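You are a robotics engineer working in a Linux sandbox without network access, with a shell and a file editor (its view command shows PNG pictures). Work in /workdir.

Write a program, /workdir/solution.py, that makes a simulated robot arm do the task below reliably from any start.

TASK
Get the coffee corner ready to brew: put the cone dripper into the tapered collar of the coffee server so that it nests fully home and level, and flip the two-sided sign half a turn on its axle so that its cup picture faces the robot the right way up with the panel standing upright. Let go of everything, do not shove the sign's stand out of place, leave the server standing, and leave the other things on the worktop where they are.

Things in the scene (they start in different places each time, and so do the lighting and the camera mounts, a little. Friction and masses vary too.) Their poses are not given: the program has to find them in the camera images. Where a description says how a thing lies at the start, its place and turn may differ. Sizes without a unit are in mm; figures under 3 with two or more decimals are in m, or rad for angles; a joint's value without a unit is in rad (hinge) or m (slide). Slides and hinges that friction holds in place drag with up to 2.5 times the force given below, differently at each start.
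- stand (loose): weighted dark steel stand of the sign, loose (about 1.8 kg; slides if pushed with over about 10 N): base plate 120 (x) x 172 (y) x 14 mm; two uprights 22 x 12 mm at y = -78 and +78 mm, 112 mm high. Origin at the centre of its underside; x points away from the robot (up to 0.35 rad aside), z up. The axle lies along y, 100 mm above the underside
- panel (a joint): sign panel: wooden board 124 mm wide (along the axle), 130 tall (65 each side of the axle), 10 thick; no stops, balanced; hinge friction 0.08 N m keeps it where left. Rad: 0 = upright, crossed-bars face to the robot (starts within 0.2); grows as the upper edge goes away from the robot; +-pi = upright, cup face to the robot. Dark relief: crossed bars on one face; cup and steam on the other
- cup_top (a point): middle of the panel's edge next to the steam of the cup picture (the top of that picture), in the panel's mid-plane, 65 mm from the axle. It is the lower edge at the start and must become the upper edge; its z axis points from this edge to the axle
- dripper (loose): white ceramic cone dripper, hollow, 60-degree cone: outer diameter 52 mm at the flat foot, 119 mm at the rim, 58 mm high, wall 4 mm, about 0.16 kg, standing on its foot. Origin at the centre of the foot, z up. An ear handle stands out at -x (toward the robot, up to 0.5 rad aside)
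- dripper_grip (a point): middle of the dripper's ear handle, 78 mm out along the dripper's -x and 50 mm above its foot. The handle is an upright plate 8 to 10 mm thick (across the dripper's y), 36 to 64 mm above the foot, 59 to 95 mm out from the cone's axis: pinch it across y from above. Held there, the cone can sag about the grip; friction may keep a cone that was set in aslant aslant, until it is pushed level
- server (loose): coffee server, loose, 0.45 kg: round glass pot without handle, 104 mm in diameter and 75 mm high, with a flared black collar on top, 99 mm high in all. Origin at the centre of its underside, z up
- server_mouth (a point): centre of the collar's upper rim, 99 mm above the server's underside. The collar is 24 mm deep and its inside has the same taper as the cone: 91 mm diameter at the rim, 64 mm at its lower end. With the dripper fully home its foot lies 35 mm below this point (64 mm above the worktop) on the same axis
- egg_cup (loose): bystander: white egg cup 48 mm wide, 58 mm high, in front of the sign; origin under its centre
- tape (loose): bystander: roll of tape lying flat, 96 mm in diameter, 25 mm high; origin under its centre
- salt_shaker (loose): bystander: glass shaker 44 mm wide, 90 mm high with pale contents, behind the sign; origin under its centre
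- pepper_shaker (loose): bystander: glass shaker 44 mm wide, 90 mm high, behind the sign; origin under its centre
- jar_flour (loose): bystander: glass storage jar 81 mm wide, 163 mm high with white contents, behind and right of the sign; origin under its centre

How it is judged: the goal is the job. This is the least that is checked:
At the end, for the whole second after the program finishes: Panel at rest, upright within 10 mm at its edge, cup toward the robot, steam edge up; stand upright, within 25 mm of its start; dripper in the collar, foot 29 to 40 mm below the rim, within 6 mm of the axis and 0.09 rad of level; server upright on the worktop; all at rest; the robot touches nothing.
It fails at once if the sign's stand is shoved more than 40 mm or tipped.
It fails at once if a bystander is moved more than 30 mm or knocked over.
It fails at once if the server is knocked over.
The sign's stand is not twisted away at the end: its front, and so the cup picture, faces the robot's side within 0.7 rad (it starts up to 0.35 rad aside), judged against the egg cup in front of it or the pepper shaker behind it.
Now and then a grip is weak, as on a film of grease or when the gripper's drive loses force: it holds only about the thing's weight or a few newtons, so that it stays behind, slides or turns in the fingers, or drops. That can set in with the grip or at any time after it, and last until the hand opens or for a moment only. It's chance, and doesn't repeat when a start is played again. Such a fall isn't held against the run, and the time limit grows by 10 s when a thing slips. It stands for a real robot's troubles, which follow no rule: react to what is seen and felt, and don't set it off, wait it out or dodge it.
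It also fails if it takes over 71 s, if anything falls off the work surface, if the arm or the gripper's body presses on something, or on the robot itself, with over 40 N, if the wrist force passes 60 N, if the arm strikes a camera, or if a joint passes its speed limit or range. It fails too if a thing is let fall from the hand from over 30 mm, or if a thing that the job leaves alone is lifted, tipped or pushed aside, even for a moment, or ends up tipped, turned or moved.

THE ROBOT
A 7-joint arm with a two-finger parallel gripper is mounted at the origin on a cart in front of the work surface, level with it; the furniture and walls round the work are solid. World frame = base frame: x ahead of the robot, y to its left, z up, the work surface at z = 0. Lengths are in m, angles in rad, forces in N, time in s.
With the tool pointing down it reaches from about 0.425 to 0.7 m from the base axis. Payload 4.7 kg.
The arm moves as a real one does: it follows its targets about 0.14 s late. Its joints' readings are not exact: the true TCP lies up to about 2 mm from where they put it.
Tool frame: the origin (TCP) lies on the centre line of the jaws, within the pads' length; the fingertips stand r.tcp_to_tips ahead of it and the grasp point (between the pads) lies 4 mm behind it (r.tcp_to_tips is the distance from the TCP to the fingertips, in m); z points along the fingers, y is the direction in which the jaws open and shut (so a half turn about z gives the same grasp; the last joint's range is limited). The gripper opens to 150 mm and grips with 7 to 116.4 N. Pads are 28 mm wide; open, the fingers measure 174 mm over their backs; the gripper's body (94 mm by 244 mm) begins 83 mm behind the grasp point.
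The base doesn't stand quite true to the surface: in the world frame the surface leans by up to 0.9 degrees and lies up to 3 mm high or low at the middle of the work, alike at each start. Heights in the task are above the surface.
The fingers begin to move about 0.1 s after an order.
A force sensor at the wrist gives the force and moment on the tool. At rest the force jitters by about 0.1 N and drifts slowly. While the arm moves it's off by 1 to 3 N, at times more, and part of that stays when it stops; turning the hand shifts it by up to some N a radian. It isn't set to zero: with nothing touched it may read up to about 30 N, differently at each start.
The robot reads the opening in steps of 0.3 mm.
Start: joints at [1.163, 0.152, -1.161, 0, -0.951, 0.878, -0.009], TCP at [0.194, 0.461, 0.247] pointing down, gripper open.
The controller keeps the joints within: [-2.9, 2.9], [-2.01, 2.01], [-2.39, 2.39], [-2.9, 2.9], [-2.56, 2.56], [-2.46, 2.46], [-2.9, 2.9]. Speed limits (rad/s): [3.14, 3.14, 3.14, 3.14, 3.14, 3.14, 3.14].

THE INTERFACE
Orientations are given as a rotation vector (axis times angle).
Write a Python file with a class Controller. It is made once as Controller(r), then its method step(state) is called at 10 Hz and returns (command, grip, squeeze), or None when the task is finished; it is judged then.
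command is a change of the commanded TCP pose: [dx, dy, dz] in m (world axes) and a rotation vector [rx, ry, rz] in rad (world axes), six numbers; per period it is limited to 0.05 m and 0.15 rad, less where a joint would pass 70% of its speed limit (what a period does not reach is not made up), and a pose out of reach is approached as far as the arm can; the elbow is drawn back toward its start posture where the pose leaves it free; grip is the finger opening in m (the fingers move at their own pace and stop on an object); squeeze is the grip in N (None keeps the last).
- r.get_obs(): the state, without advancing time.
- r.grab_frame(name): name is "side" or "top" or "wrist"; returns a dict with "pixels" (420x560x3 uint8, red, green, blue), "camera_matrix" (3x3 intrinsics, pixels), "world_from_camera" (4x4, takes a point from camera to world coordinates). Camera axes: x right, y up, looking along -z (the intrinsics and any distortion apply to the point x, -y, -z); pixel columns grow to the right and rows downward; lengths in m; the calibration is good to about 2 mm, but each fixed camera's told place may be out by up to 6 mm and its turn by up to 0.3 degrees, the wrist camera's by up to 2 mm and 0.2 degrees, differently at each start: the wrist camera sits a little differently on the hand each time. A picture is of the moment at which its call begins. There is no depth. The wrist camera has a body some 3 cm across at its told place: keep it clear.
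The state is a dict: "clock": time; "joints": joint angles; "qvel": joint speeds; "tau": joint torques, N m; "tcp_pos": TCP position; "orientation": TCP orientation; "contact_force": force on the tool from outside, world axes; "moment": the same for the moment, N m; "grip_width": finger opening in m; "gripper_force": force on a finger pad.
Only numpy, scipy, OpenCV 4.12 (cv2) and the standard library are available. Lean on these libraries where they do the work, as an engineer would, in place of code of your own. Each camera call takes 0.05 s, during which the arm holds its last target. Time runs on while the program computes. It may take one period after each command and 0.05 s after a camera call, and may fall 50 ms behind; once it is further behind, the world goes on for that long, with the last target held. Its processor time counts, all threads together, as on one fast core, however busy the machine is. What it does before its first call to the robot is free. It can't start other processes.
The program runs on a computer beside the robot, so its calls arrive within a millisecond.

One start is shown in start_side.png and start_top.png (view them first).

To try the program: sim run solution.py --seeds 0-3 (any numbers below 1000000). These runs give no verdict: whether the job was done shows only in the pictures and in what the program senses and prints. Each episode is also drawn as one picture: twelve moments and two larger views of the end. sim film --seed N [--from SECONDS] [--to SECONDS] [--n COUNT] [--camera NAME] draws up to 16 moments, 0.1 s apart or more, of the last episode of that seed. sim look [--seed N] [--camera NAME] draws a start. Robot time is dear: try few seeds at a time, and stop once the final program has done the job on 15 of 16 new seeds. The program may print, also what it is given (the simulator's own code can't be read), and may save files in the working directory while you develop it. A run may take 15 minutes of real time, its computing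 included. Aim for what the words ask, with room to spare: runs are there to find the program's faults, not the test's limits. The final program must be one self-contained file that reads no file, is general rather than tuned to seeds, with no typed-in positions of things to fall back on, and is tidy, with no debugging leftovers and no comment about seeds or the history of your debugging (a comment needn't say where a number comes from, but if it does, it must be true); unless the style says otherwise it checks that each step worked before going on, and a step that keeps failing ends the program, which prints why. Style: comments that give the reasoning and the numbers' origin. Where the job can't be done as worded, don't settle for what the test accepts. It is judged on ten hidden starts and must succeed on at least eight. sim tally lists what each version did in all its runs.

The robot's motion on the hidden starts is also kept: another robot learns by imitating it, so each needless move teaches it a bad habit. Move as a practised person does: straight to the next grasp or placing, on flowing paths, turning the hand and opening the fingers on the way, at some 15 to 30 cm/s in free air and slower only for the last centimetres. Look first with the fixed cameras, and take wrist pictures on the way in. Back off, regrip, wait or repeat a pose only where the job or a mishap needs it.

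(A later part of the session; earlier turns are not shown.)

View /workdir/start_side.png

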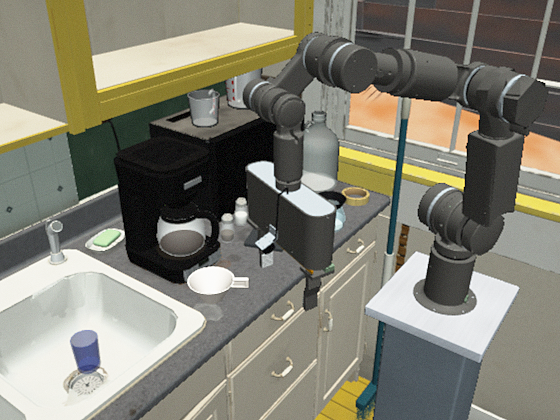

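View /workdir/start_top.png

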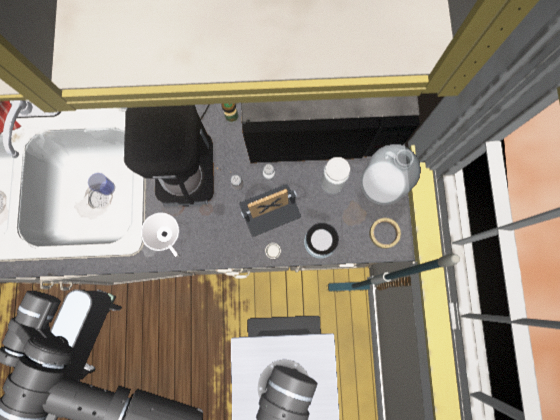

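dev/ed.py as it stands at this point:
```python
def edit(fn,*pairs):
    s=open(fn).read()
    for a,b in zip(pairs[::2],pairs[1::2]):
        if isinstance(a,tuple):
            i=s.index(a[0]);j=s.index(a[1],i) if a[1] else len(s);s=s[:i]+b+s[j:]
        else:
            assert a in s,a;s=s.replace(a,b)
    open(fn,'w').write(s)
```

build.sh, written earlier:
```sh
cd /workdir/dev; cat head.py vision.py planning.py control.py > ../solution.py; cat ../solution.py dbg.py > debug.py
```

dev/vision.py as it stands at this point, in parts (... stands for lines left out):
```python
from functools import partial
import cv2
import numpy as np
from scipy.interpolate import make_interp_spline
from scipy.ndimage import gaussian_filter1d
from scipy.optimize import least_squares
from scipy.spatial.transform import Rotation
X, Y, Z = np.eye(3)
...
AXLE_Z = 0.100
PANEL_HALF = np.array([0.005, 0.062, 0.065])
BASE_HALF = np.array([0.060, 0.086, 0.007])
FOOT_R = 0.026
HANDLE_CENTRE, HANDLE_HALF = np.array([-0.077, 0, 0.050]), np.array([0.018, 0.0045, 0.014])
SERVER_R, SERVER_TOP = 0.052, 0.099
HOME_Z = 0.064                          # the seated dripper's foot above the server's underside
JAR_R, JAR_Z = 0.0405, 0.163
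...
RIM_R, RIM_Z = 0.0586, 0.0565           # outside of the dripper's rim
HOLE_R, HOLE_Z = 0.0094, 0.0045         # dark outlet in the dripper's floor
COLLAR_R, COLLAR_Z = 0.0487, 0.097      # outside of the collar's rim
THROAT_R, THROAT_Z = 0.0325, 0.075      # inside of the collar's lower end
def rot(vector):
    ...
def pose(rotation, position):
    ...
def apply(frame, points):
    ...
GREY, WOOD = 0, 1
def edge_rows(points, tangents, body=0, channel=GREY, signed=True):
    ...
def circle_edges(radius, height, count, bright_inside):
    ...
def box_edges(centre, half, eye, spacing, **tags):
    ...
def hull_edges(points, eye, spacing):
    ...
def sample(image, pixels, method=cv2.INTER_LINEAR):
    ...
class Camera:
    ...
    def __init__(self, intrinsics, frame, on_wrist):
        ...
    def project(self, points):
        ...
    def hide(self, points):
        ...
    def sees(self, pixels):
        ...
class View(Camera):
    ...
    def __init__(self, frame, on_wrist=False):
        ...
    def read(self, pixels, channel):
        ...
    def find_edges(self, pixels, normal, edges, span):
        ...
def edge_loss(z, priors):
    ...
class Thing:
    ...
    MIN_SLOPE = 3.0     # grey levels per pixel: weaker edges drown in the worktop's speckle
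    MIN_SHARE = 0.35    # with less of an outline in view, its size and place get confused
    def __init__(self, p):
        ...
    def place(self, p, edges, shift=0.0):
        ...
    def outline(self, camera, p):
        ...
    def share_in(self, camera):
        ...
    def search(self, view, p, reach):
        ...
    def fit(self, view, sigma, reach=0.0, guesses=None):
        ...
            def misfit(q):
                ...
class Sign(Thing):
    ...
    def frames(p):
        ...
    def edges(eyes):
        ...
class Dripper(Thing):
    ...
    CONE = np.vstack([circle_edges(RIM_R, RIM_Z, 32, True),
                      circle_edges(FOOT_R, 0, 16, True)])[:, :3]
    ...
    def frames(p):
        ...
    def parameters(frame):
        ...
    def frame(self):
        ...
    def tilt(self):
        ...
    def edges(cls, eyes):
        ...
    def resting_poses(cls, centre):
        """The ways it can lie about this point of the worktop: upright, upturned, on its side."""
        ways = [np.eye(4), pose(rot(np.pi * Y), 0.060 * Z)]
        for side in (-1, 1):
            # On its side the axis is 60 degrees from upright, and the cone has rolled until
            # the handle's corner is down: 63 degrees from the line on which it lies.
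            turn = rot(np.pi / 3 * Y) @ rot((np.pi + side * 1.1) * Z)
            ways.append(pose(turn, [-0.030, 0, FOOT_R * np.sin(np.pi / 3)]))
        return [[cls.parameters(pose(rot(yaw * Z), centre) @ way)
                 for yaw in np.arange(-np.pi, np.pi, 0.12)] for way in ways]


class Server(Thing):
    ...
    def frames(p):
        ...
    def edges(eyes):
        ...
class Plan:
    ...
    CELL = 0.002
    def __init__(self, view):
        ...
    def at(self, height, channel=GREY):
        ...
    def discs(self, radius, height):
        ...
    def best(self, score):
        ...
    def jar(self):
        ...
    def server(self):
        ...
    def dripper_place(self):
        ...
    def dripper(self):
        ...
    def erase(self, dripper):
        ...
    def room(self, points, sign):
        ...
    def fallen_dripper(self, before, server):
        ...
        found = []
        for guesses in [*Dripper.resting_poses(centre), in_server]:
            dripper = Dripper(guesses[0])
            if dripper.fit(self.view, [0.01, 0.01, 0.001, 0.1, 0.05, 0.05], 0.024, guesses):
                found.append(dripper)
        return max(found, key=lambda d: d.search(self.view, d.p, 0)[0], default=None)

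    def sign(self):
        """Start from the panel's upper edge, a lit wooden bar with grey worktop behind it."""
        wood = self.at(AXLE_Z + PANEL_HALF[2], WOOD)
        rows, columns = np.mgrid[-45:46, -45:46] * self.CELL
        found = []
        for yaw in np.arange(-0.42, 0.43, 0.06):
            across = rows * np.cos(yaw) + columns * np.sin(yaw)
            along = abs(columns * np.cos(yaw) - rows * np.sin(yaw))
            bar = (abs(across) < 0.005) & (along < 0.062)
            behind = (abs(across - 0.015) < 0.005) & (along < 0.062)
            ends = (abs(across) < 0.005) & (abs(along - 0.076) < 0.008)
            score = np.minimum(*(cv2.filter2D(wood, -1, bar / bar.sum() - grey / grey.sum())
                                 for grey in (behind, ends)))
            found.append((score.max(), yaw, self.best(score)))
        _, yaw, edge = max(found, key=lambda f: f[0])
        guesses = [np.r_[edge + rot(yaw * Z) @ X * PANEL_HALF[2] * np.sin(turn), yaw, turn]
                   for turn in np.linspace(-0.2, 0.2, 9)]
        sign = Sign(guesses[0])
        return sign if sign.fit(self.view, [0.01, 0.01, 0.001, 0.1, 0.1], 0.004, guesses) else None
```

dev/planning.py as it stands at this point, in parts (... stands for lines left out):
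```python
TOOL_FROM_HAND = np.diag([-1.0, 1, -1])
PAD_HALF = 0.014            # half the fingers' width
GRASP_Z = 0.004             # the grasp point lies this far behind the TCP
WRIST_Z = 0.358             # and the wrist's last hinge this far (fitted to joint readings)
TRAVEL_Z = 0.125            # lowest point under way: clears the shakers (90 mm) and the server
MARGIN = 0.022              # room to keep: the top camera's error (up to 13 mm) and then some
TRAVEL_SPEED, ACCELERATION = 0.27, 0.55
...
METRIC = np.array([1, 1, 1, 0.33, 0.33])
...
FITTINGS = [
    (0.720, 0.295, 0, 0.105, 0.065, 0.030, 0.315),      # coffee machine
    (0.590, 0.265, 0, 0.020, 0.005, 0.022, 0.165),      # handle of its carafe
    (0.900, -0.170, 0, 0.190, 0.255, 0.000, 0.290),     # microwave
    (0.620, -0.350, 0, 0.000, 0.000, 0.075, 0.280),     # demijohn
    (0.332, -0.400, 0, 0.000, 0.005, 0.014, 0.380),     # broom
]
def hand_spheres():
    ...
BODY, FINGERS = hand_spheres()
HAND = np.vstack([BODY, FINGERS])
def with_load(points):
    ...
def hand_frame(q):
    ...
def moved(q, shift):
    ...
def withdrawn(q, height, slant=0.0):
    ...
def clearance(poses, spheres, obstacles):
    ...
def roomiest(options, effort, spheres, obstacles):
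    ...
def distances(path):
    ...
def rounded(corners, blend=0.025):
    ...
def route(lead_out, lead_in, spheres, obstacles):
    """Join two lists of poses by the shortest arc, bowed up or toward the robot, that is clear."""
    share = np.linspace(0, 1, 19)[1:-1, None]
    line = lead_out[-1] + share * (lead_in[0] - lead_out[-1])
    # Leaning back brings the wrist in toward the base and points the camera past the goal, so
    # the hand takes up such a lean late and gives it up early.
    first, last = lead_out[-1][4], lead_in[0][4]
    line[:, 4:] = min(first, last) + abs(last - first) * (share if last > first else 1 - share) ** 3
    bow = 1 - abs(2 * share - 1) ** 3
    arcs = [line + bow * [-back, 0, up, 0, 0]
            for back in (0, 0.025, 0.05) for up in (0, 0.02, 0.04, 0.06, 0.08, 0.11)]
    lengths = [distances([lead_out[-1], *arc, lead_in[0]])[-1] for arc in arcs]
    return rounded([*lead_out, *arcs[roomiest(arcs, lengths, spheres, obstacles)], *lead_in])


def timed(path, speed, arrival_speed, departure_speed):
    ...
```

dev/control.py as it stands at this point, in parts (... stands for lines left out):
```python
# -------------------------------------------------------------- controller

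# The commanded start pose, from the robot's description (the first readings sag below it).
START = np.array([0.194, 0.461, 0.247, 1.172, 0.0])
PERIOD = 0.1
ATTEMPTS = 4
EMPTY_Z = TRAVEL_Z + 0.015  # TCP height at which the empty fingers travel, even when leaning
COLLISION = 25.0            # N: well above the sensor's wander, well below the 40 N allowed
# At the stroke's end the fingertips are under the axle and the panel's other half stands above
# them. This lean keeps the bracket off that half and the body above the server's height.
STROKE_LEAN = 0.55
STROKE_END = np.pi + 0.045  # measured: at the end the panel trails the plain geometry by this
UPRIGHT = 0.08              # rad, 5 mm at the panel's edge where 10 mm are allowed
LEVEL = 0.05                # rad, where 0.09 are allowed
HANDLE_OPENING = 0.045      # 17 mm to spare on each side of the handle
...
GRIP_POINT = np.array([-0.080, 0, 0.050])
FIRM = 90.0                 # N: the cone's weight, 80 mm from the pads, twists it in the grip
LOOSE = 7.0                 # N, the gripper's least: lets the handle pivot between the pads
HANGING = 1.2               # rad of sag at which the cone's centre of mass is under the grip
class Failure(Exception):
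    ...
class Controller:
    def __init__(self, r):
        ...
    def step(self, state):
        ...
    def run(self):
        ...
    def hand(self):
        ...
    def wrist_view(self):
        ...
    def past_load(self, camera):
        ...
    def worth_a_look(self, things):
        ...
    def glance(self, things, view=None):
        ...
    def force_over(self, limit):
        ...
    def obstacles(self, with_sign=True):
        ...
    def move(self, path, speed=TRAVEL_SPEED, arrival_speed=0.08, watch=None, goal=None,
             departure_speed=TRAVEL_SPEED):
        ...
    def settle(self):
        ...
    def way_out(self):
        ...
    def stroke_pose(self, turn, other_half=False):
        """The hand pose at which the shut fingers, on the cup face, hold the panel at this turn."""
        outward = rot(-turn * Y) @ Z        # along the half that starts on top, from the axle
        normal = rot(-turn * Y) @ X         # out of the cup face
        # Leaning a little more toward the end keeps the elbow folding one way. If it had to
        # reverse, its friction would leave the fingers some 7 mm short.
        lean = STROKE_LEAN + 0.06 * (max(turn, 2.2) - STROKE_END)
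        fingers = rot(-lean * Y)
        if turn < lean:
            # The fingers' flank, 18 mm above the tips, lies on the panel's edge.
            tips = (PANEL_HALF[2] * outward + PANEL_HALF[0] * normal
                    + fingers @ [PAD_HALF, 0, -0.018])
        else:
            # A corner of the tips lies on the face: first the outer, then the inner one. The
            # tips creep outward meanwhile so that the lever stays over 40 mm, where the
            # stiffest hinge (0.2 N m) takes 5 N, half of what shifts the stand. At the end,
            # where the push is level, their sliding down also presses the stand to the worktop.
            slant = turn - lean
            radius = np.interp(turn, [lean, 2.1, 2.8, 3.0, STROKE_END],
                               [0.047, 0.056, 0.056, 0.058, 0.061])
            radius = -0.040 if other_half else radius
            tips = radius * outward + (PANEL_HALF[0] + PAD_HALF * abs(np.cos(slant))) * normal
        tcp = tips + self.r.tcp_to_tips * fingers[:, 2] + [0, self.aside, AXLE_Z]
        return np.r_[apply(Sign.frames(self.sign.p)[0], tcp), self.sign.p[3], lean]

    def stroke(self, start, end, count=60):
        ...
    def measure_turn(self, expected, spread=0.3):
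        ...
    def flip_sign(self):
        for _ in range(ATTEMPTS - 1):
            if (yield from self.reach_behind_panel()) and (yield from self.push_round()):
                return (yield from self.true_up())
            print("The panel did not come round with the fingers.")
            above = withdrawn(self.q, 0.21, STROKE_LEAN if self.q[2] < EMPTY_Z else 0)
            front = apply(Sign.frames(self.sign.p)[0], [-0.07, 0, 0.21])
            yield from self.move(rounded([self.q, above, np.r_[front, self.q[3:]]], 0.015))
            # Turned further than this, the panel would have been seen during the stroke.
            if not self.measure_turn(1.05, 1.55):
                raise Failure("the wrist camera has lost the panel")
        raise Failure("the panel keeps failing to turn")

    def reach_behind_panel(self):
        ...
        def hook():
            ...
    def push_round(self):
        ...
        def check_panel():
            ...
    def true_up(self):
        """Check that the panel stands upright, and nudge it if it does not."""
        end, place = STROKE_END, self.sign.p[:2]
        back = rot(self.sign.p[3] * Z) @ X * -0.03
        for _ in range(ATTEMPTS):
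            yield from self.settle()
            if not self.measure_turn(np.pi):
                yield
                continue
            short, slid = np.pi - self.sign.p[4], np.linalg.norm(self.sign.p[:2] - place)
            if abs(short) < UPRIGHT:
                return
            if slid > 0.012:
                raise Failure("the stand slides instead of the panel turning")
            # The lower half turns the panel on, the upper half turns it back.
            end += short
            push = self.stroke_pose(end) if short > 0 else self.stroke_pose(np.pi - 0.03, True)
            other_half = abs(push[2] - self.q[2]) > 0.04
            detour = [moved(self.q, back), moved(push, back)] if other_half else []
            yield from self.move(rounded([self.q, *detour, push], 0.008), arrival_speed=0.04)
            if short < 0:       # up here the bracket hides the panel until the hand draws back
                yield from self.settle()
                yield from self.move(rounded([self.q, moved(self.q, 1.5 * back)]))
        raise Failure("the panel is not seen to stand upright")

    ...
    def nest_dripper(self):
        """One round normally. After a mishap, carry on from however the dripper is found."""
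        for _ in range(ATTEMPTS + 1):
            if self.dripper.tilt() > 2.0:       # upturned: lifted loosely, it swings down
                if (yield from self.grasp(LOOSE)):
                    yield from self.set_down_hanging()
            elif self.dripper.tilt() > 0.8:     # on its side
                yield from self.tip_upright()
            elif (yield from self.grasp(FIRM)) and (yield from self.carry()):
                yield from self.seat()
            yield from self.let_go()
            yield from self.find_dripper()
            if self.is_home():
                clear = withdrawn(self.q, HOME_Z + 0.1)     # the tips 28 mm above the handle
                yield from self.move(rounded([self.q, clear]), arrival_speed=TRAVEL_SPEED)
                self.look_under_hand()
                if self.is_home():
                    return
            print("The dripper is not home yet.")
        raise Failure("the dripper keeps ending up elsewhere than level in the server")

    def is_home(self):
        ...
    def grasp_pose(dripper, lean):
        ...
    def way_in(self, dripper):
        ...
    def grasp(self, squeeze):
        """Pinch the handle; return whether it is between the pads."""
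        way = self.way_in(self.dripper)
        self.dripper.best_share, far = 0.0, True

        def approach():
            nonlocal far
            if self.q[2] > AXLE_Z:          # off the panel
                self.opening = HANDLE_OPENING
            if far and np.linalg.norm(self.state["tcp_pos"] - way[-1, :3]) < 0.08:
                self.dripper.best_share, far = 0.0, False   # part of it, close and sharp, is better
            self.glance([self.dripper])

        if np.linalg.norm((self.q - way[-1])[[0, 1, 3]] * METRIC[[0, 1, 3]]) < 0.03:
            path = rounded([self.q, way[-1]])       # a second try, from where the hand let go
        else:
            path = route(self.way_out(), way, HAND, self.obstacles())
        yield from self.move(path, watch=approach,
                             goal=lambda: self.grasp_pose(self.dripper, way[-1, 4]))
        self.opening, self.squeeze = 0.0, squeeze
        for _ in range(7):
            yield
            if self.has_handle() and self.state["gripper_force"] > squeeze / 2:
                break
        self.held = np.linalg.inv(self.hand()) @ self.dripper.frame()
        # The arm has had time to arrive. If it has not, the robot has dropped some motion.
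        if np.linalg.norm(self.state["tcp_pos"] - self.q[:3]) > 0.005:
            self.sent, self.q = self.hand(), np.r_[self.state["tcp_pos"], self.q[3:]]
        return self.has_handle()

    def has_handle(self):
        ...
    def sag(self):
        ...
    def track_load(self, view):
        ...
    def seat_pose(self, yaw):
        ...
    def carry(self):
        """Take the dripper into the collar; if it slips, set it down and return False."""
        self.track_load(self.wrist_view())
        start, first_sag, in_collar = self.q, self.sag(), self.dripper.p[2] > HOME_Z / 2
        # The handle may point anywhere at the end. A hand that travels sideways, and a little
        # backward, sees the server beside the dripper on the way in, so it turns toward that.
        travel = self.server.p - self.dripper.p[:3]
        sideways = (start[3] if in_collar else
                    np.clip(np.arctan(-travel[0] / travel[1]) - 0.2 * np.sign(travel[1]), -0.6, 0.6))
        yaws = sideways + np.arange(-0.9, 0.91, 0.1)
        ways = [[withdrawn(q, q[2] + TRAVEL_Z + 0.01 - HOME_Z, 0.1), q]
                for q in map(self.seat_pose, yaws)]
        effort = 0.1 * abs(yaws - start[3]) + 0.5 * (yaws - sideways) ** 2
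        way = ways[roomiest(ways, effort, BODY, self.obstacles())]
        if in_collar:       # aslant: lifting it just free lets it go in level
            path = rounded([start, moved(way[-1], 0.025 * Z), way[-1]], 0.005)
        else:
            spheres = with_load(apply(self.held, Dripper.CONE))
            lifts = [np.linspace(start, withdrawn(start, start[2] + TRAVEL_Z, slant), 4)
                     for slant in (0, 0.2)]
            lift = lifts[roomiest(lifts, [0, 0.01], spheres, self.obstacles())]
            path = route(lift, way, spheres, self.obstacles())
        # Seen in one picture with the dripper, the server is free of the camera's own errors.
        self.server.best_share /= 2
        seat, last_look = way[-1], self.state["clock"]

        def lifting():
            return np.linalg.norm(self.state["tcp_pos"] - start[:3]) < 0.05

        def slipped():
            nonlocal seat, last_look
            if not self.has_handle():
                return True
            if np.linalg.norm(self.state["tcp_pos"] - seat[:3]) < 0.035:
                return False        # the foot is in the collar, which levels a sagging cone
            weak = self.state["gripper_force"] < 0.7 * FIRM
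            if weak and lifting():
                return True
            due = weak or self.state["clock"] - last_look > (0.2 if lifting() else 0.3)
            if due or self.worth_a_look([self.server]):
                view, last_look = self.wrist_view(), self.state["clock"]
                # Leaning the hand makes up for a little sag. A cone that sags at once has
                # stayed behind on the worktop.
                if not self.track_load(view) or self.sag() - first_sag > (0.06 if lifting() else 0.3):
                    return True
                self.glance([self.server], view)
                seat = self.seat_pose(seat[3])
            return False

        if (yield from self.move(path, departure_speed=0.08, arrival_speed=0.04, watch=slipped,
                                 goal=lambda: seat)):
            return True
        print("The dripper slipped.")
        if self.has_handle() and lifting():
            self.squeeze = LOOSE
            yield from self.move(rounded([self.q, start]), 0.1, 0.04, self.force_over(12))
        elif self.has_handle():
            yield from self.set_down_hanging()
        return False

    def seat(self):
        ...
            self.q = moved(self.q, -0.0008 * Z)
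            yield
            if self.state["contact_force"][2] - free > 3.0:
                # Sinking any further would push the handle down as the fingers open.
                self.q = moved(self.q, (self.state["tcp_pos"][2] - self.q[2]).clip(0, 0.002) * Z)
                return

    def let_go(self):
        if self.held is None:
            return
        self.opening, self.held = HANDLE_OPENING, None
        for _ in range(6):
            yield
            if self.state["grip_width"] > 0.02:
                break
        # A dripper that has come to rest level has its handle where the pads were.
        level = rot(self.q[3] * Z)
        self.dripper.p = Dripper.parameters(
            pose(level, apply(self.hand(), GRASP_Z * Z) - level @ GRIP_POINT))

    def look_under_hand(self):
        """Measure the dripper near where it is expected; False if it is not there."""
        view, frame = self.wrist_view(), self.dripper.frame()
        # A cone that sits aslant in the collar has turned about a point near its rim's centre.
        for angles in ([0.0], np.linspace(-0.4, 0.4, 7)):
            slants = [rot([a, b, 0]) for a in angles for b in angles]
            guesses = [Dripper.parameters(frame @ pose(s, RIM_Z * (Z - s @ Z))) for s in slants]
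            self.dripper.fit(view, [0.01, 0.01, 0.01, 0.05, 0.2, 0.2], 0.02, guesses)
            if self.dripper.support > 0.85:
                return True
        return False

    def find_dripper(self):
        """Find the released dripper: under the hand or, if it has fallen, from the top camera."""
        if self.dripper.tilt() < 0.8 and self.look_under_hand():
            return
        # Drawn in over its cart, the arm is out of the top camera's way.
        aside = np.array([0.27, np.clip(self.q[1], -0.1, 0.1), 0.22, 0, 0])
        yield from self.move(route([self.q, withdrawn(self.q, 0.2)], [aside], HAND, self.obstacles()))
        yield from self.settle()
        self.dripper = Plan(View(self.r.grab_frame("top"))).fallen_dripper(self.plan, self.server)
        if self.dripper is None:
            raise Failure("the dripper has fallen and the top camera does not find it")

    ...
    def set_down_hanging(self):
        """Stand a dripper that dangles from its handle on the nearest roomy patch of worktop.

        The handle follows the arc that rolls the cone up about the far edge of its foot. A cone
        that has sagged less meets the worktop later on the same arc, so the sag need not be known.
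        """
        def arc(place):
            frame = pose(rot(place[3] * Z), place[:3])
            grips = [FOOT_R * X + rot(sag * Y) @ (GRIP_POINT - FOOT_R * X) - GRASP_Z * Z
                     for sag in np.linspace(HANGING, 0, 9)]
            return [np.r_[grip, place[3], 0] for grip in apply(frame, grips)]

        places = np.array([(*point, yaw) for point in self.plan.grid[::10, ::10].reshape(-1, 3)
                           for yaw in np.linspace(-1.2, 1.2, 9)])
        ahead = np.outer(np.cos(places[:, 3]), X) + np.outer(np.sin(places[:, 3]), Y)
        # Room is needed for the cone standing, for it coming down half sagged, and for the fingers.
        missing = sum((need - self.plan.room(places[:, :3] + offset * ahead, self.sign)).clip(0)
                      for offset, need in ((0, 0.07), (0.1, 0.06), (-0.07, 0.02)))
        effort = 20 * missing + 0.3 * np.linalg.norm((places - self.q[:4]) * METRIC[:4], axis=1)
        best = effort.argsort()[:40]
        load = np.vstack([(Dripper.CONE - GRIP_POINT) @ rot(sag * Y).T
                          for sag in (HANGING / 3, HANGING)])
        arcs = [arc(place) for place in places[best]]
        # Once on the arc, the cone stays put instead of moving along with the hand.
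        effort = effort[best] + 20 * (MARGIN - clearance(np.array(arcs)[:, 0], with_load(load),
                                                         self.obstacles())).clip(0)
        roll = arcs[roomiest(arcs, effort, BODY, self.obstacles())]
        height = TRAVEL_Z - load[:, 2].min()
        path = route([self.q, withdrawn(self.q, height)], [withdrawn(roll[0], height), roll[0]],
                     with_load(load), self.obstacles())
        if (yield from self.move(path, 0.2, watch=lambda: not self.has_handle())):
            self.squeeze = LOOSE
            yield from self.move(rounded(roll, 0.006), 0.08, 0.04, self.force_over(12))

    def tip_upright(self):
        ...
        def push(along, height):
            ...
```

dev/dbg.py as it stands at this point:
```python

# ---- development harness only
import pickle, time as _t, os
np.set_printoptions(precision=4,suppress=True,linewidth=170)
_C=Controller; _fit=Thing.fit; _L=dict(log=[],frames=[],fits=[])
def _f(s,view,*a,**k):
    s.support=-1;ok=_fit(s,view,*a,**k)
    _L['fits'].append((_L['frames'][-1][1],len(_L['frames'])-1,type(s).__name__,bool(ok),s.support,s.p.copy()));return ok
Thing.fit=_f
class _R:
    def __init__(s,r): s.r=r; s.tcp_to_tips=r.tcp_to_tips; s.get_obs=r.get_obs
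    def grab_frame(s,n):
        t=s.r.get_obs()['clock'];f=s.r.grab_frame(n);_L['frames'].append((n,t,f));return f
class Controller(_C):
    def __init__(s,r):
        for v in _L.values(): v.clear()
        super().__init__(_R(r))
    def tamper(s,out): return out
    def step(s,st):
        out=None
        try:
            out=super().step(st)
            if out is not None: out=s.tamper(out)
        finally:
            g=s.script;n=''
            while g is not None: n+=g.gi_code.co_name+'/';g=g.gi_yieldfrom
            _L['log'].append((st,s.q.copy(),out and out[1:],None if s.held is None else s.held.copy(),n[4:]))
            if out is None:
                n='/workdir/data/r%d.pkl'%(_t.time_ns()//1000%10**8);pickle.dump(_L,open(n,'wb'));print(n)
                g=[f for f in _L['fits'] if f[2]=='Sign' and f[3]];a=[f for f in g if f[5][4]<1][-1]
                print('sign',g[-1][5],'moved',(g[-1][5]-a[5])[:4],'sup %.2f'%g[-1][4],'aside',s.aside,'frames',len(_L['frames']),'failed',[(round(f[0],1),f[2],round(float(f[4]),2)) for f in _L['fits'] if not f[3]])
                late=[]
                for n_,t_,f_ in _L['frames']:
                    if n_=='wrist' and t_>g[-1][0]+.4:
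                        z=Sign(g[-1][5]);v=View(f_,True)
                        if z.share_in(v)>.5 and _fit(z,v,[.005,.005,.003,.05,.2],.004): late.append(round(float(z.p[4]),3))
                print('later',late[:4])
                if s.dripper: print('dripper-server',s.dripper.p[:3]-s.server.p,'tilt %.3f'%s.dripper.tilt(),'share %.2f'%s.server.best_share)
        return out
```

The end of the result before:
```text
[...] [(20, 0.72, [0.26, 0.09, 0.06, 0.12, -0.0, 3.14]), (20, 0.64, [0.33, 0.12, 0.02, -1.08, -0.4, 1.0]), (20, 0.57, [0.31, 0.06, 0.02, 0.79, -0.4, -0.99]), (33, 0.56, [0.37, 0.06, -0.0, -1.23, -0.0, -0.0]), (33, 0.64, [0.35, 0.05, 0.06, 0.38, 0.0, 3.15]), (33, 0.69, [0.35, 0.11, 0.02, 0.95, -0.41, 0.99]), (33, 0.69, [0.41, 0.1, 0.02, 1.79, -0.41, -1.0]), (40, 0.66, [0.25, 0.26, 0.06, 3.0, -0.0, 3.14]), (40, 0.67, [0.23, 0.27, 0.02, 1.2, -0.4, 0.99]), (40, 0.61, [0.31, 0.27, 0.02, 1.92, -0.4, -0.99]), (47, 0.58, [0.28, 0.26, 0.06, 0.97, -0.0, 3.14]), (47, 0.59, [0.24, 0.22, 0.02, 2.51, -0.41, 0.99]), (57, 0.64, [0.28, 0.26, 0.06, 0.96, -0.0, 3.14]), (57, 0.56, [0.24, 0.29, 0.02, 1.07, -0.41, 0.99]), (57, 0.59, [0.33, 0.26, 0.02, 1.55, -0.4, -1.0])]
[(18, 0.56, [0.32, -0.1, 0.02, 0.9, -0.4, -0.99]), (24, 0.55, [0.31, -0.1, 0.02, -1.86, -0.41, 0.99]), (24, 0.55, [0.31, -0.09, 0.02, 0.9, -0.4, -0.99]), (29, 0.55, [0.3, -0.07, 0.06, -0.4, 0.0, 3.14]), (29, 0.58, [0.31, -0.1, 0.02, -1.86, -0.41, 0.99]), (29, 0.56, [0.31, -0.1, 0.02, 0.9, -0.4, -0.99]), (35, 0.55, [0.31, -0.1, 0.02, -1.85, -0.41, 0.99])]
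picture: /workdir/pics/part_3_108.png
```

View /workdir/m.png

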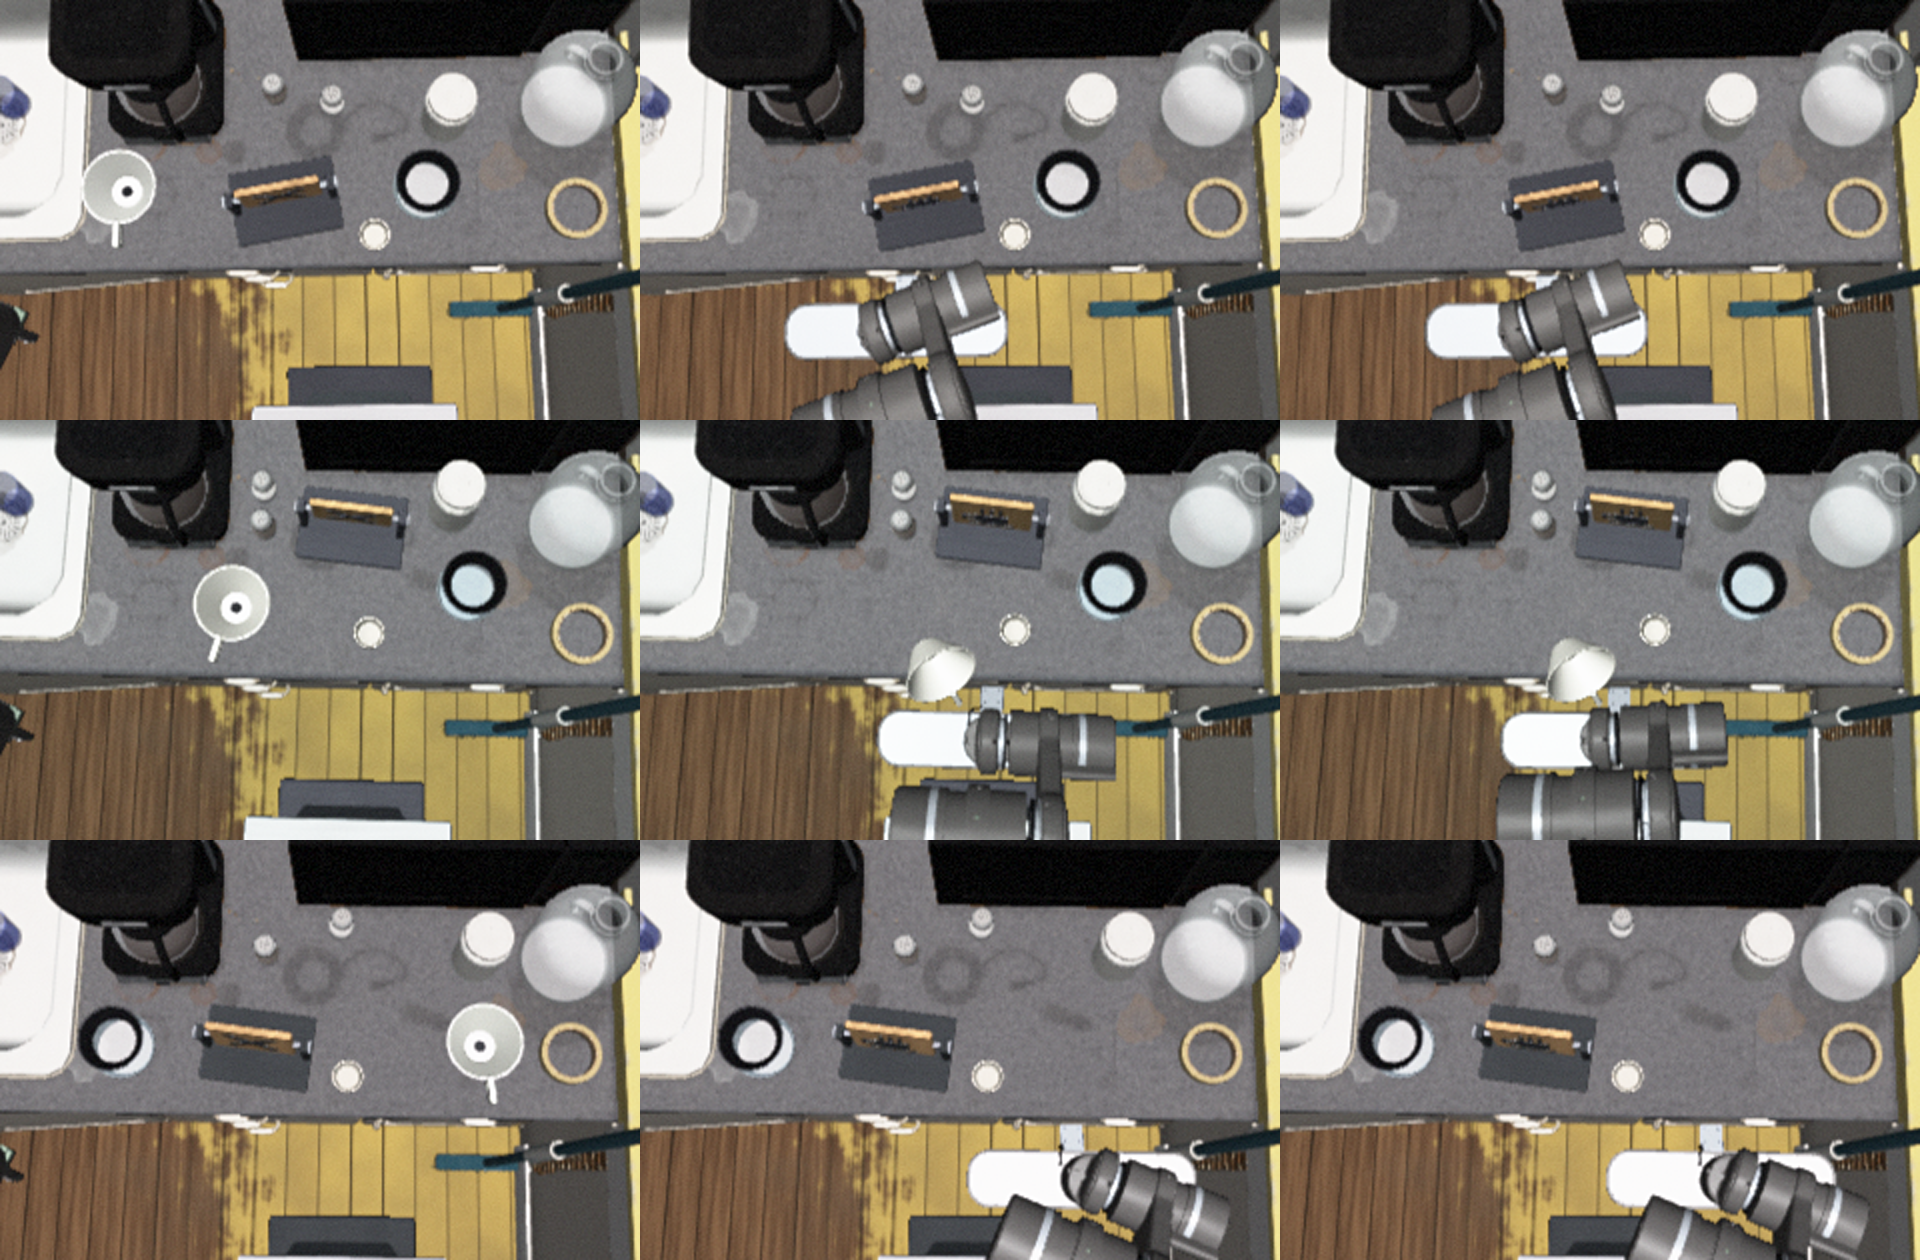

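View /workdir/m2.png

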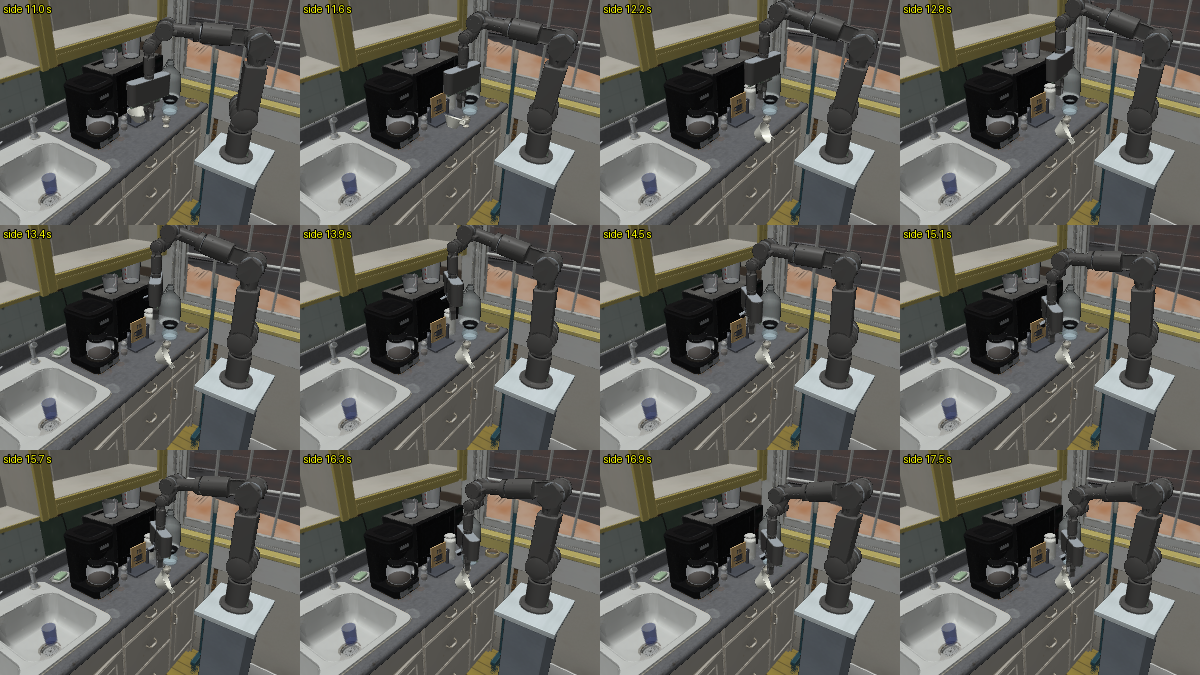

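```bash
cd /workdir/dev; python3 - <<'E'
from ed import edit
edit('vision.py',
("    def room(","    def sign(self)"),
'''    def bare(self):
        """The cells of bare worktop: the largest patch of its grey, stains included."""
        grey, wood = (cv2.medianBlur(self.at(0, channel), 5) for channel in (GREY, WOOD))
        alike = np.uint8((abs(grey / np.median(grey) - 1) < 0.3) & (wood < 35))
        _, patches = cv2.connectedComponents(
            cv2.morphologyEx(alike, cv2.MORPH_OPEN, np.ones((7, 7), np.uint8)))
        return patches == 1 + np.bincount(patches.ravel())[1:].argmax()

    def room(self, points, sign):
        """How far these points are from anything but bare worktop."""
        local = apply(np.linalg.inv(sign.frames(sign.p)[0]), self.grid)
        off_plate = (abs(local) > BASE_HALF)[..., :2].any(2)    # the plate can pass for worktop
        distance = cv2.distanceTransform(np.uint8(self.bare() & off_plate), cv2.DIST_L2, 5)
        return self.CELL * sample(distance, (points - self.grid[0, 0])[..., 1::-1] / self.CELL)

    def fallen_dripper(self, before, server):
        """Look for the dripper in the server, and where worktop that was bare has turned white."""
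        newly = (self.at(0) - before.at(0) > 30) & (self.at(0, WOOD) < 35) & before.bare()
        centre = self.best(cv2.GaussianBlur(np.float32(newly), (0, 0), 0.03 / self.CELL))
        centre = centre + 0.05 / self.view.eye[2] * (self.view.eye - centre) * [1, 1, 0]  # parallax
        in_server = [np.r_[server.p + HOME_Z * Z, yaw, 0, 0]
                     for yaw in np.arange(-np.pi, np.pi, 0.2)]
        found = []
        for guesses in [*Dripper.resting_poses(centre), in_server]:
            dripper = Dripper(guesses[0])
            dripper.fit(self.view, [0.01, 0.01, 0.001, 0.2, 0.1, 0.1], 0.02, guesses)
            if dripper.support > 0.72:      # other white things have scored up to this
                found.append(dripper)
        return max(found, key=lambda d: d.search(self.view, d.p, 0)[0], default=None)

''',"np.arange(-np.pi, np.pi, 0.12)] for way","np.arange(-np.pi, np.pi, 0.2)] for way")
edit('planning.py',
("    arcs = [line","    return rounded([*lead_out"),
'''    bows = [(back, up) for back in (0, 0.025, 0.05) for up in (0, 0.02, 0.04, 0.06, 0.08, 0.11)]
    arcs = [line + bow * [-back, 0, up, 0, 0] for back, up in bows]
    # Bowing toward the robot counts extra: it takes a load nearer the worktop's edge.
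    lengths = [distances([lead_out[-1], *arc, lead_in[0]])[-1] + 2 * back
               for arc, (back, _) in zip(arcs, bows)]
''')
edit('control.py',
("        if turn < lean:","            radius = -0.040"),
'''        # The fingers slide a little along the panel, toward the axle while that is downward and
        # away from it later. Their friction so presses the stand onto the worktop instead of
        # dragging it. The lever stays over 40 mm, where the stiffest hinge (0.2 N m) takes 5 N.
        radius = np.interp(turn, [-0.2, 1.5, 2.1, 2.8, 3.0, STROKE_END],
                           [0.051, 0.043, 0.056, 0.056, 0.058, 0.061])
        if turn < lean:     # the fingers' flank lies on the panel's edge
            tips = (PANEL_HALF[2] * outward + PANEL_HALF[0] * normal
                    + fingers @ [PAD_HALF, 0, radius - PANEL_HALF[2]])
        else:               # a corner of the tips lies on the face: the outer, then the inner
            slant = turn - lean
''',
("        missing = sum((need","        effort = 20 * missing"),
'''        offsets, needs = np.array([0, 0.1, -0.07]), np.array([0.07, 0.06, 0.02])
        room = self.plan.room(places[:, None, :3] + offsets[:, None] * ahead[:, None], self.sign)
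        missing = (needs - room).clip(0).sum(1)
''',
"ATTEMPTS = 4\n","","range(ATTEMPTS - 1)","range(3)","range(ATTEMPTS + 1)","range(7)","range(ATTEMPTS)","range(4)")
edit('dbg.py',"for f in _L['fits'] if not f[3]])","for f in _L['fits'] if not f[3]][:12])")
E
sh build.sh; cp debug.py tampered.py; cat >> tampered.py <<'E'
    n=0; over=False
    def tamper(s,out):
        if s.held is None:
            s.over=s.over or s.n>=12; s.n=0; return out
        s.n+=1
        if s.over or s.n<12: return out
        return out[0],(.03 if s.squeeze==LOOSE else 0),7
E
cd ..; sim run dev/tampered.py --seeds 106-107
```

```text
seed 106: ran (27.6 s, 0.55 s of it while the program computed)
  peaks (forces smoothed over 0.04 s; joint_speed as a share of its limit): {'wrist_N': 8.52, 'joint_speed': 0.37}
  printed:
    The dripper slipped.
    The dripper is not home yet.
    The dripper slipped.
    The dripper is not home yet.
    The dripper slipped.
    The dripper is not home yet.
    Done: the sign is flipped and the dripper sits level in the server.
    /workdir/data/r12199842.pkl
    sign [ 0.5441  0.0685 -0.0019 -0.0221  3.1401] moved [ 0.0002 -0.0013 -0.0018 -0.0025] sup 0.82 aside 0.0 frames 41 failed [(13.5, 'Dripper', 0.52), (13.7, 'Dripper', 0.11), (18.5, 'Dripper', 0.14)]
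    later [3.139, 3.134, 3.134, 3.14]
    dripper-server [0.0008 0.0002 0.0632] tilt 0.008 share 1.00
seed 107: ran (21.48 s, 0.53 s of it while the program computed)
  peaks (forces smoothed over 0.04 s; joint_speed as a share of its limit): {'wrist_N': 49.7, 'joint_speed': 0.32}
  printed:
    The dripper slipped.
    The dripper is not home yet.
    The dripper is not home yet.
    Stopped: the hand ran into something.
    /workdir/data/r85160991.pkl
    sign [ 0.4714  0.1059 -0.0035  0.171   3.141 ] moved [ 0.0001 -0.0021 -0.0034  0.007 ] sup 0.82 aside 0.0 frames 25 failed [(16.8, 'Dripper', 0.26)]
    later [3.144, 3.14, 3.137, 3.16]
    dripper-server [-0.0359  0.4243  0.007 ] tilt 0.391 share 0.00
seed 106 drawn, picture: /workdir/pics/film_34_106.png
seed 107 drawn, picture: /workdir/pics/film_34_107.png
2 run
```

```bash
cd /workdir; python3 dev/show.py data/r12199842.pkl l 10 14 | grep carry | head -16; python3 dev/show.py data/r85160991.pkl fli 15.5 22 | awk 'NR<12||NR%2'
```

View /workdir/m.png

```text
10.03 [ 0.447 -0.232  0.046  0.198 -0.   ] [ 0.4468 -0.2323  0.0461] [ 1.9 -1.6  0.5] 0.0098 7 [79.7, 0.2, -45.3, -0.001] st_dripper/carry/move/
10.93 [ 0.447 -0.232  0.05   0.198 -0.   ] [ 0.4466 -0.2321  0.0458] [ 1.8 -1.6  1.2] 0.0095 90 [80.1, 0.2, -44.7, -0.003] st_dripper/carry/move/
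11.07 [ 0.447 -0.232  0.048  0.198 -0.   ] [ 0.4465 -0.2321  0.0457] [ 1.8 -2.   0.8] 0.0098 33 [80.1, 0.2, -44.7, -0.003] st_dripper/carry/move/
11.18 [ 0.447 -0.232  0.047  0.198 -0.   ] [ 0.4465 -0.2321  0.0457] [ 2.  -1.7  1.1] 0.0098 7 [80.1, 0.2, -44.7, -0.003] st_dripper/carry/move/
12.07 [ 0.447 -0.232  0.05   0.198 -0.   ] [ 0.4464 -0.232   0.0461] [ 1.8 -1.5 -0.7] 0.0095 90 [80.3, 0.3, -45.1, -0.002] st_dripper/carry/move/
12.22 [ 0.447 -0.232  0.057  0.198 -0.   ] [ 0.4464 -0.232   0.0462] [ 2.3 -1.5 -1.7] 0.0095 90 [80.3, 0.3, -45.1, -0.002] st_dripper/carry/move/
12.32 [ 0.447 -0.232  0.069  0.198  0.   ] [ 0.4456 -0.2316  0.0473] [ 1.8 -1.5 -3.2] 0.0095 90 [80.2, 0.3, -45.3, -0.002] st_dripper/carry/move/
12.47 [ 0.447 -0.232  0.082  0.198  0.   ] [ 0.4437 -0.2306  0.0537] [ 1.6 -1.4 -3.7] 0.0095 90 [80.2, 0.3, -45.3, -0.002] st_dripper/carry/move/
12.57 [ 0.447 -0.232  0.11   0.198  0.001] [ 0.4447 -0.2311  0.0635] [ 1.8 -1.7 -2.5] 0.0095 90 [80.2, 0.3, -45.3, -0.001] st_dripper/carry/move/
12.72 [ 0.447 -0.231  0.135  0.198  0.001] [ 0.4472 -0.2325  0.0808] [ 2.7 -1.7 -4.2] 0.0095 90 [80.2, 0.3, -45.3, -0.001] st_dripper/carry/move/
12.82 [ 0.446 -0.228  0.156  0.197  0.001] [ 0.445  -0.2313  0.1007] [-0.6  0.5 -1.5] 0.0095 90 [80.2, 0.3, -45.3, -0.001] st_dripper/carry/move/
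12.93 [ 0.445 -0.216  0.177  0.192  0.001] [ 0.4466 -0.2322  0.1255] [ 2.5 -1.8 -1.7] 0.0095 90 [80.2, 0.3, -45.3, -0.0] st_dripper/carry/move/
13.07 [ 0.444 -0.2    0.189  0.186  0.001] [ 0.4467 -0.2303  0.153 ] [ 2.  -3.6 -2.4] 0.0095 90 [80.2, 0.3, -45.3, -0.0] st_dripper/carry/move/
13.18 [ 0.441 -0.178  0.2    0.177  0.001] [ 0.4463 -0.2214  0.1683] [ 2.1 -2.4 -1.3] 0.0095 90 [80.2, 0.3, -45.3, -0.0] st_dripper/carry/move/
13.28 [ 0.438 -0.14   0.214  0.163  0.   ] [ 0.4454 -0.2065  0.1834] [ 2.4 -3.  -0.8] 0.0095 90 [80.2, 0.3, -45.3, -0.001] st_dripper/carry/move/
13.43 [ 0.436 -0.114  0.221  0.153  0.   ] [ 0.441  -0.1764  0.199 ] [ 0.8 -0.4 -3.9] 0.0095 90 [80.2, 0.3, -45.3, -0.001] st_dripper/carry/move/
16.82 Dripper False 0.26 65 [ 0.4207  0.36    0.0007 -1.2     0.      0.    ]
16.82 Dripper True 0.98 65 [ 0.4339  0.3263 -0.0018 -1.2    -0.0098  0.0018]
16.98 Dripper True 0.98 65 [ 0.4338  0.3264 -0.0018 -1.2    -0.0056  0.0014]
19.62 Dripper True 1.00 60 [ 0.4478  0.3076  0.007  -1.1997 -0.3531  0.1451]
19.68 Dripper True 1.00 60 [ 0.4486  0.308   0.007  -1.1954 -0.3585  0.1598]
15.52 [ 0.407  0.394  0.095 -1.2    0.   ] [0.4125 0.3782 0.1024] [-2.3  0.8  1.2] 0.0298 0 [51.1, 0.2, -74.5, 0.38] set_down_hanging/move/
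15.62 [ 0.404  0.4    0.09  -1.2    0.   ] [0.4096 0.3846 0.0992] [-2.   0.6 -0.1] 0.0298 0 [51.1, 0.2, -74.5, 0.38] set_down_hanging/move/
15.72 [ 0.402  0.406  0.085 -1.2    0.   ] [0.4066 0.3906 0.0953] [-2.7  0.5 -0.5] 0.0298 0 [51.1, 0.2, -74.5, 0.38] set_down_hanging/move/
15.82 [ 0.4    0.412  0.08  -1.2    0.   ] [0.4047 0.3972 0.091 ] [-2.1  1.6 -0.8] 0.0298 0 [51.1, 0.2, -74.5, 0.38] set_down_hanging/move/
15.92 [ 0.398  0.417  0.074 -1.2    0.   ] [0.4026 0.4034 0.0863] [-2.5  0.9 -0.3] 0.0298 0 [51.1, 0.2, -74.5, 0.38] set_down_hanging/move/
16.02 [ 0.396  0.422  0.068 -1.2    0.   ] [0.4006 0.4092 0.0811] [-2.5  0.3 -0.4] 0.0298 0 [51.1, 0.2, -74.5, 0.38] set_down_hanging/move/
16.22 [ 0.393  0.429  0.056 -1.2    0.   ] [0.3973 0.4201 0.0702] [-2.7  0.1 -0.8] 0.0298 0 [51.1, 0.2, -74.5, 0.38] set_down_hanging/move/
16.42 [ 0.392  0.433  0.049 -1.2    0.   ] [0.3955 0.4296 0.0602] [-3.1  1.2 -0.5] 0.0298 0 [51.1, 0.2, -74.5, 0.38] set_down_hanging/move/
16.62 [ 0.391  0.435  0.046 -1.2    0.   ] [0.3936 0.4336 0.0521] [-2.6  0.9 -0.5] 0.0298 0 [51.1, 0.2, -74.5, 0.38] set_down_hanging/move/
16.82 [ 0.391  0.435  0.049 -1.2   -0.   ] [0.3917 0.4346 0.0467] [-2.5  0.7 -0.6] 0.0298 0  st_dripper/grasp/move/
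17.23 [ 0.391  0.435  0.071 -1.2   -0.   ] [0.3913 0.4345 0.0458] [-2.   1.1 -0.5] 0.0451 0  st_dripper/grasp/move/
17.43 [ 0.391  0.433  0.109 -1.2   -0.   ] [0.3889 0.4317 0.0602] [-2.3  0.  -0.9] 0.0451 0  st_dripper/grasp/move/
17.62 [ 0.394  0.428  0.127 -1.2   -0.   ] [0.3914 0.4343 0.1003] [-2.4  0.8  0.2] 0.0451 0  st_dripper/grasp/move/
17.82 [ 0.398  0.418  0.12  -1.2   -0.   ] [0.3913 0.4314 0.1236] [-2.5  0.5  0.2] 0.0451 0  st_dripper/grasp/move/
18.02 [ 0.401  0.409  0.086 -1.2   -0.   ] [0.3954 0.4254 0.1248] [-2.9  1.6  2.7] 0.0451 0  st_dripper/grasp/move/
18.23 [ 0.404  0.404  0.057 -1.2   -0.   ] [0.4011 0.4125 0.0974] [-2.9  0.4 -1.1] 0.0451 0  st_dripper/grasp/move/
18.43 [ 0.405  0.401  0.045 -1.2   -0.   ] [0.4071 0.4022 0.0667] [-1.3  0.1  0.3] 0.0451 1  st_dripper/grasp/move/
18.62 [ 0.405  0.401  0.044 -1.2   -0.   ] [0.4044 0.4018 0.0484] [-3.   1.5 -1.1] 0.0451 0  nest_dripper/grasp/
18.82 [ 0.405  0.401  0.044 -1.2   -0.   ] [0.4046 0.4015 0.0442] [-2.3  0.8 -0.2] 0.0315 0  nest_dripper/grasp/
19.02 [ 0.405  0.401  0.044 -1.2   -0.   ] [0.4047 0.4013 0.0436] [-2.3  0.7 -0.1] 0.0014 0  nest_dripper/grasp/
19.23 [ 0.405  0.401  0.044 -1.2   -0.   ] [0.4047 0.4011 0.0433] [-2.3  0.7 -0.2] 0.0003 0  nest_dripper/grasp/
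19.43 [ 0.405  0.401  0.044 -1.2   -0.   ] [0.4047 0.401  0.0433] [-2.3  0.9 -0.3] 0.0003 0  nest_dripper/let_go/
19.62 [ 0.405  0.4    0.041 -1.192 -0.   ] [0.4047 0.401  0.0432] [-2.2  0.5 -0.3] 0.0349 0  st_dripper/grasp/move/
19.93 [ 0.407  0.394  0.028 -1.158 -0.   ] [0.4049 0.4006 0.0414] [-2.8  0.9  1.3] 0.0451 0  st_dripper/grasp/move/
20.12 [ 0.407  0.392  0.023 -1.144 -0.   ] [0.4043 0.3985 0.0343] [-5.2  0.2 30.2] 0.0451 14
```

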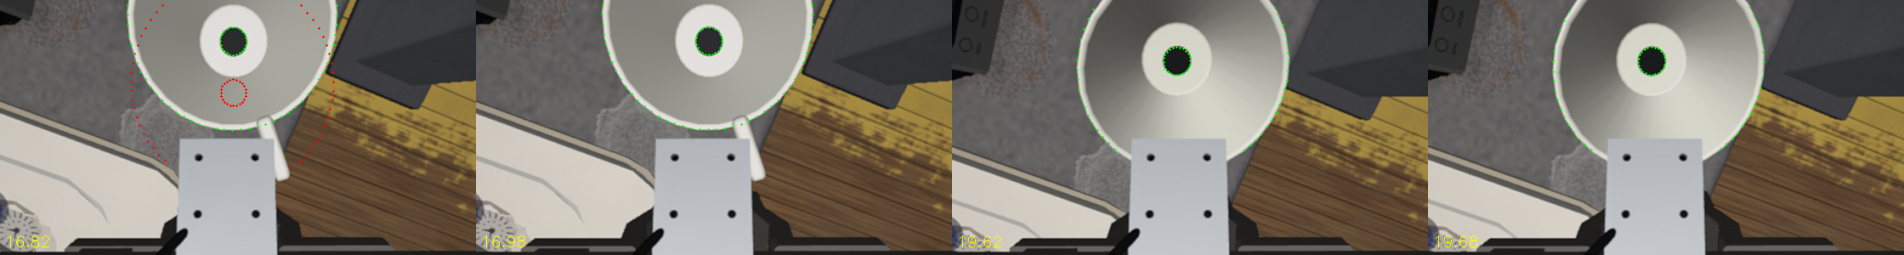

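```bash
cd /workdir/dev; python3 - <<'E'
from ed import edit
edit('control.py',
'''            yield from self.let_go()
            yield from self.find_dripper()
''','''            if not (yield from self.let_go()):
                yield from self.find_dripper()
''',
("        self.dripper.best_share, far","        if np.linalg.norm((self.q - way"),
'''        self.dripper.best_share, blocked = 0.0, None

        def approach():
            nonlocal blocked
            if self.q[2] > AXLE_Z:          # off the panel
                self.opening = HANDLE_OPENING
            if not blocked and np.linalg.norm(self.state["tcp_pos"] - way[-1, :3]) < 0.08:
                # From here on, feel for anything in the way, and take one more picture: a part
                # of the rim, close and sharp, is better than all of it from afar.
                self.dripper.best_share, blocked = 0.0, self.force_over(12)
            self.glance([self.dripper])
            return blocked and blocked()

''',
'''        yield from self.move(path, watch=approach,
                             goal=lambda: self.grasp_pose(self.dripper, way[-1, 4]))
''','''        if not (yield from self.move(path, watch=approach,
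                                     goal=lambda: self.grasp_pose(self.dripper, way[-1, 4]))):
            self.q = np.r_[self.state["tcp_pos"], self.q[3:]]
            return False
''',
'''            self.squeeze = LOOSE
            yield from self.move(rounded([self.q, start]), 0.1, 0.04, self.force_over(12))''',
'''            yield from self.move(rounded([self.q, start]), 0.06, 0.04, self.force_over(10))''',
("    def let_go","    def look_under_hand"),
'''    def let_go(self):
        """Open the fingers; return whether the dripper is then seen with its handle between them."""
        had_handle, self.held = self.has_handle(), None
        if not had_handle:
            return False
        self.opening = HANDLE_OPENING
        for _ in range(6):
            yield
            if self.state["grip_width"] > 0.02:
                break
        level, pads = rot(self.q[3] * Z), apply(self.hand(), GRASP_Z * Z)
        self.dripper.p = Dripper.parameters(pose(level, pads - level @ GRIP_POINT))
        # The bracket hides the handle, so that is only known if the cone has hardly moved.
        return (self.look_under_hand()
                and np.hypot(*(apply(self.dripper.frame(), GRIP_POINT) - pads)[:2]) < 0.014)

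''',
("        \"\"\"Find the released","        # Drawn in"),'        """Find a dripper that has left the hand, with the top camera."""\n')
E
sh build.sh; cp debug.py side.py; cat >> side.py <<'E'
    def flip_sign(s):   # harness: instead of the sign, lay the dripper on its side
        s.aside=0
        yield from s.grasp(FIRM)
        q=s.q; yield from s.move(rounded([q,withdrawn(q,.17),withdrawn(q,.17,-.3)+[0,0,0,0,-.55]]))
        s.squeeze=7
        for _ in range(8): yield
        yield from s.move(rounded([s.q,moved(s.q,-.04*Z)]))
        s.opening=.0101
        for _ in range(3): yield
        s.opening=.06;s.held=None
        for _ in range(4): yield
        yield from s.find_dripper(); print('found',s.dripper.p,s.dripper.support)
E
cp debug.py grease.py; cat >> grease.py <<'E'
    n=0; over=False
    def tamper(s,out):
        if s.held is None:
            s.over=s.n>0; return out
        s.n+=1
        return out if s.over else (out[0],0,7)
_D=Controller
class Controller(_D):
    def step(s,st):
        if s.n and not s.over: st['gripper_force']=90
        return super().step(st)
E
sed -i 's/super().__init__(_R(r))/_C.__init__(s,_R(r))/' grease.py
cd ..; sim run dev/side.py --seeds 1,38; sim run dev/grease.py --seeds 110
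```

```text
seed 1: ran (20.87 s, 1.07 s of it while the program computed)
  peaks (forces smoothed over 0.04 s; joint_speed as a share of its limit): {'wrist_N': 8.24, 'joint_speed': 0.54}
  printed:
    found [ 0.4842 -0.1621  0.      0.2744  0.0042 -0.0135] 0.9844961240310077
    Done: the sign is flipped and the dripper sits level in the server.
    /workdir/data/r14911802.pkl
    sign [0.5377 0.0689 0.     0.3068 0.0945] moved [0. 0. 0. 0.] sup 0.76 aside 0 frames 24 failed [(11.1, 'Dripper', 0.38)]
    later [0.068]
    dripper-server [0.0019 0.0005 0.0629] tilt 0.010 share 1.00
seed 38: ran (20.57 s, 0.97 s of it while the program computed)
  peaks (forces smoothed over 0.04 s; joint_speed as a share of its limit): {'wrist_N': 8.09, 'joint_speed': 0.5}
  printed:
    found [ 0.4786 -0.1533  0.     -0.1272 -0.0021 -0.003 ] 0.9844961240310077
    Done: the sign is flipped and the dripper sits level in the server.
    /workdir/data/r18885110.pkl
    sign [ 0.5566  0.0397  0.      0.104  -0.1721] moved [0. 0. 0. 0.] sup 0.92 aside 0 frames 22 failed [(11.3, 'Dripper', 0.33)]
    later []
    dripper-server [0.0008 0.0006 0.0644] tilt 0.011 share 0.85
seed 1 drawn, picture: /workdir/pics/film_36_1.png
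seed 38 drawn, picture: /workdir/pics/film_36_38.png
2 run
seed 110: ran (16.07 s, 0.47 s of it while the program computed)
  peaks (forces smoothed over 0.04 s; joint_speed as a share of its limit): {'wrist_N': 6.84, 'joint_speed': 0.5}
  printed:
    Done: the sign is flipped and the dripper sits level in the server.
    /workdir/data/r77864783.pkl
    sign [ 0.4899  0.0922 -0.0025  0.0051  3.105 ] moved [-0.0005 -0.0002 -0.0025  0.0051] sup 0.80 aside 0.0 frames 28 failed []
    later [3.126, 3.123, 3.123, 3.145]
    dripper-server [0.0005 0.     0.0665] tilt 0.005 share 0.78
seed 110 drawn, picture: /workdir/pics/film_37_110.png
1 run
```

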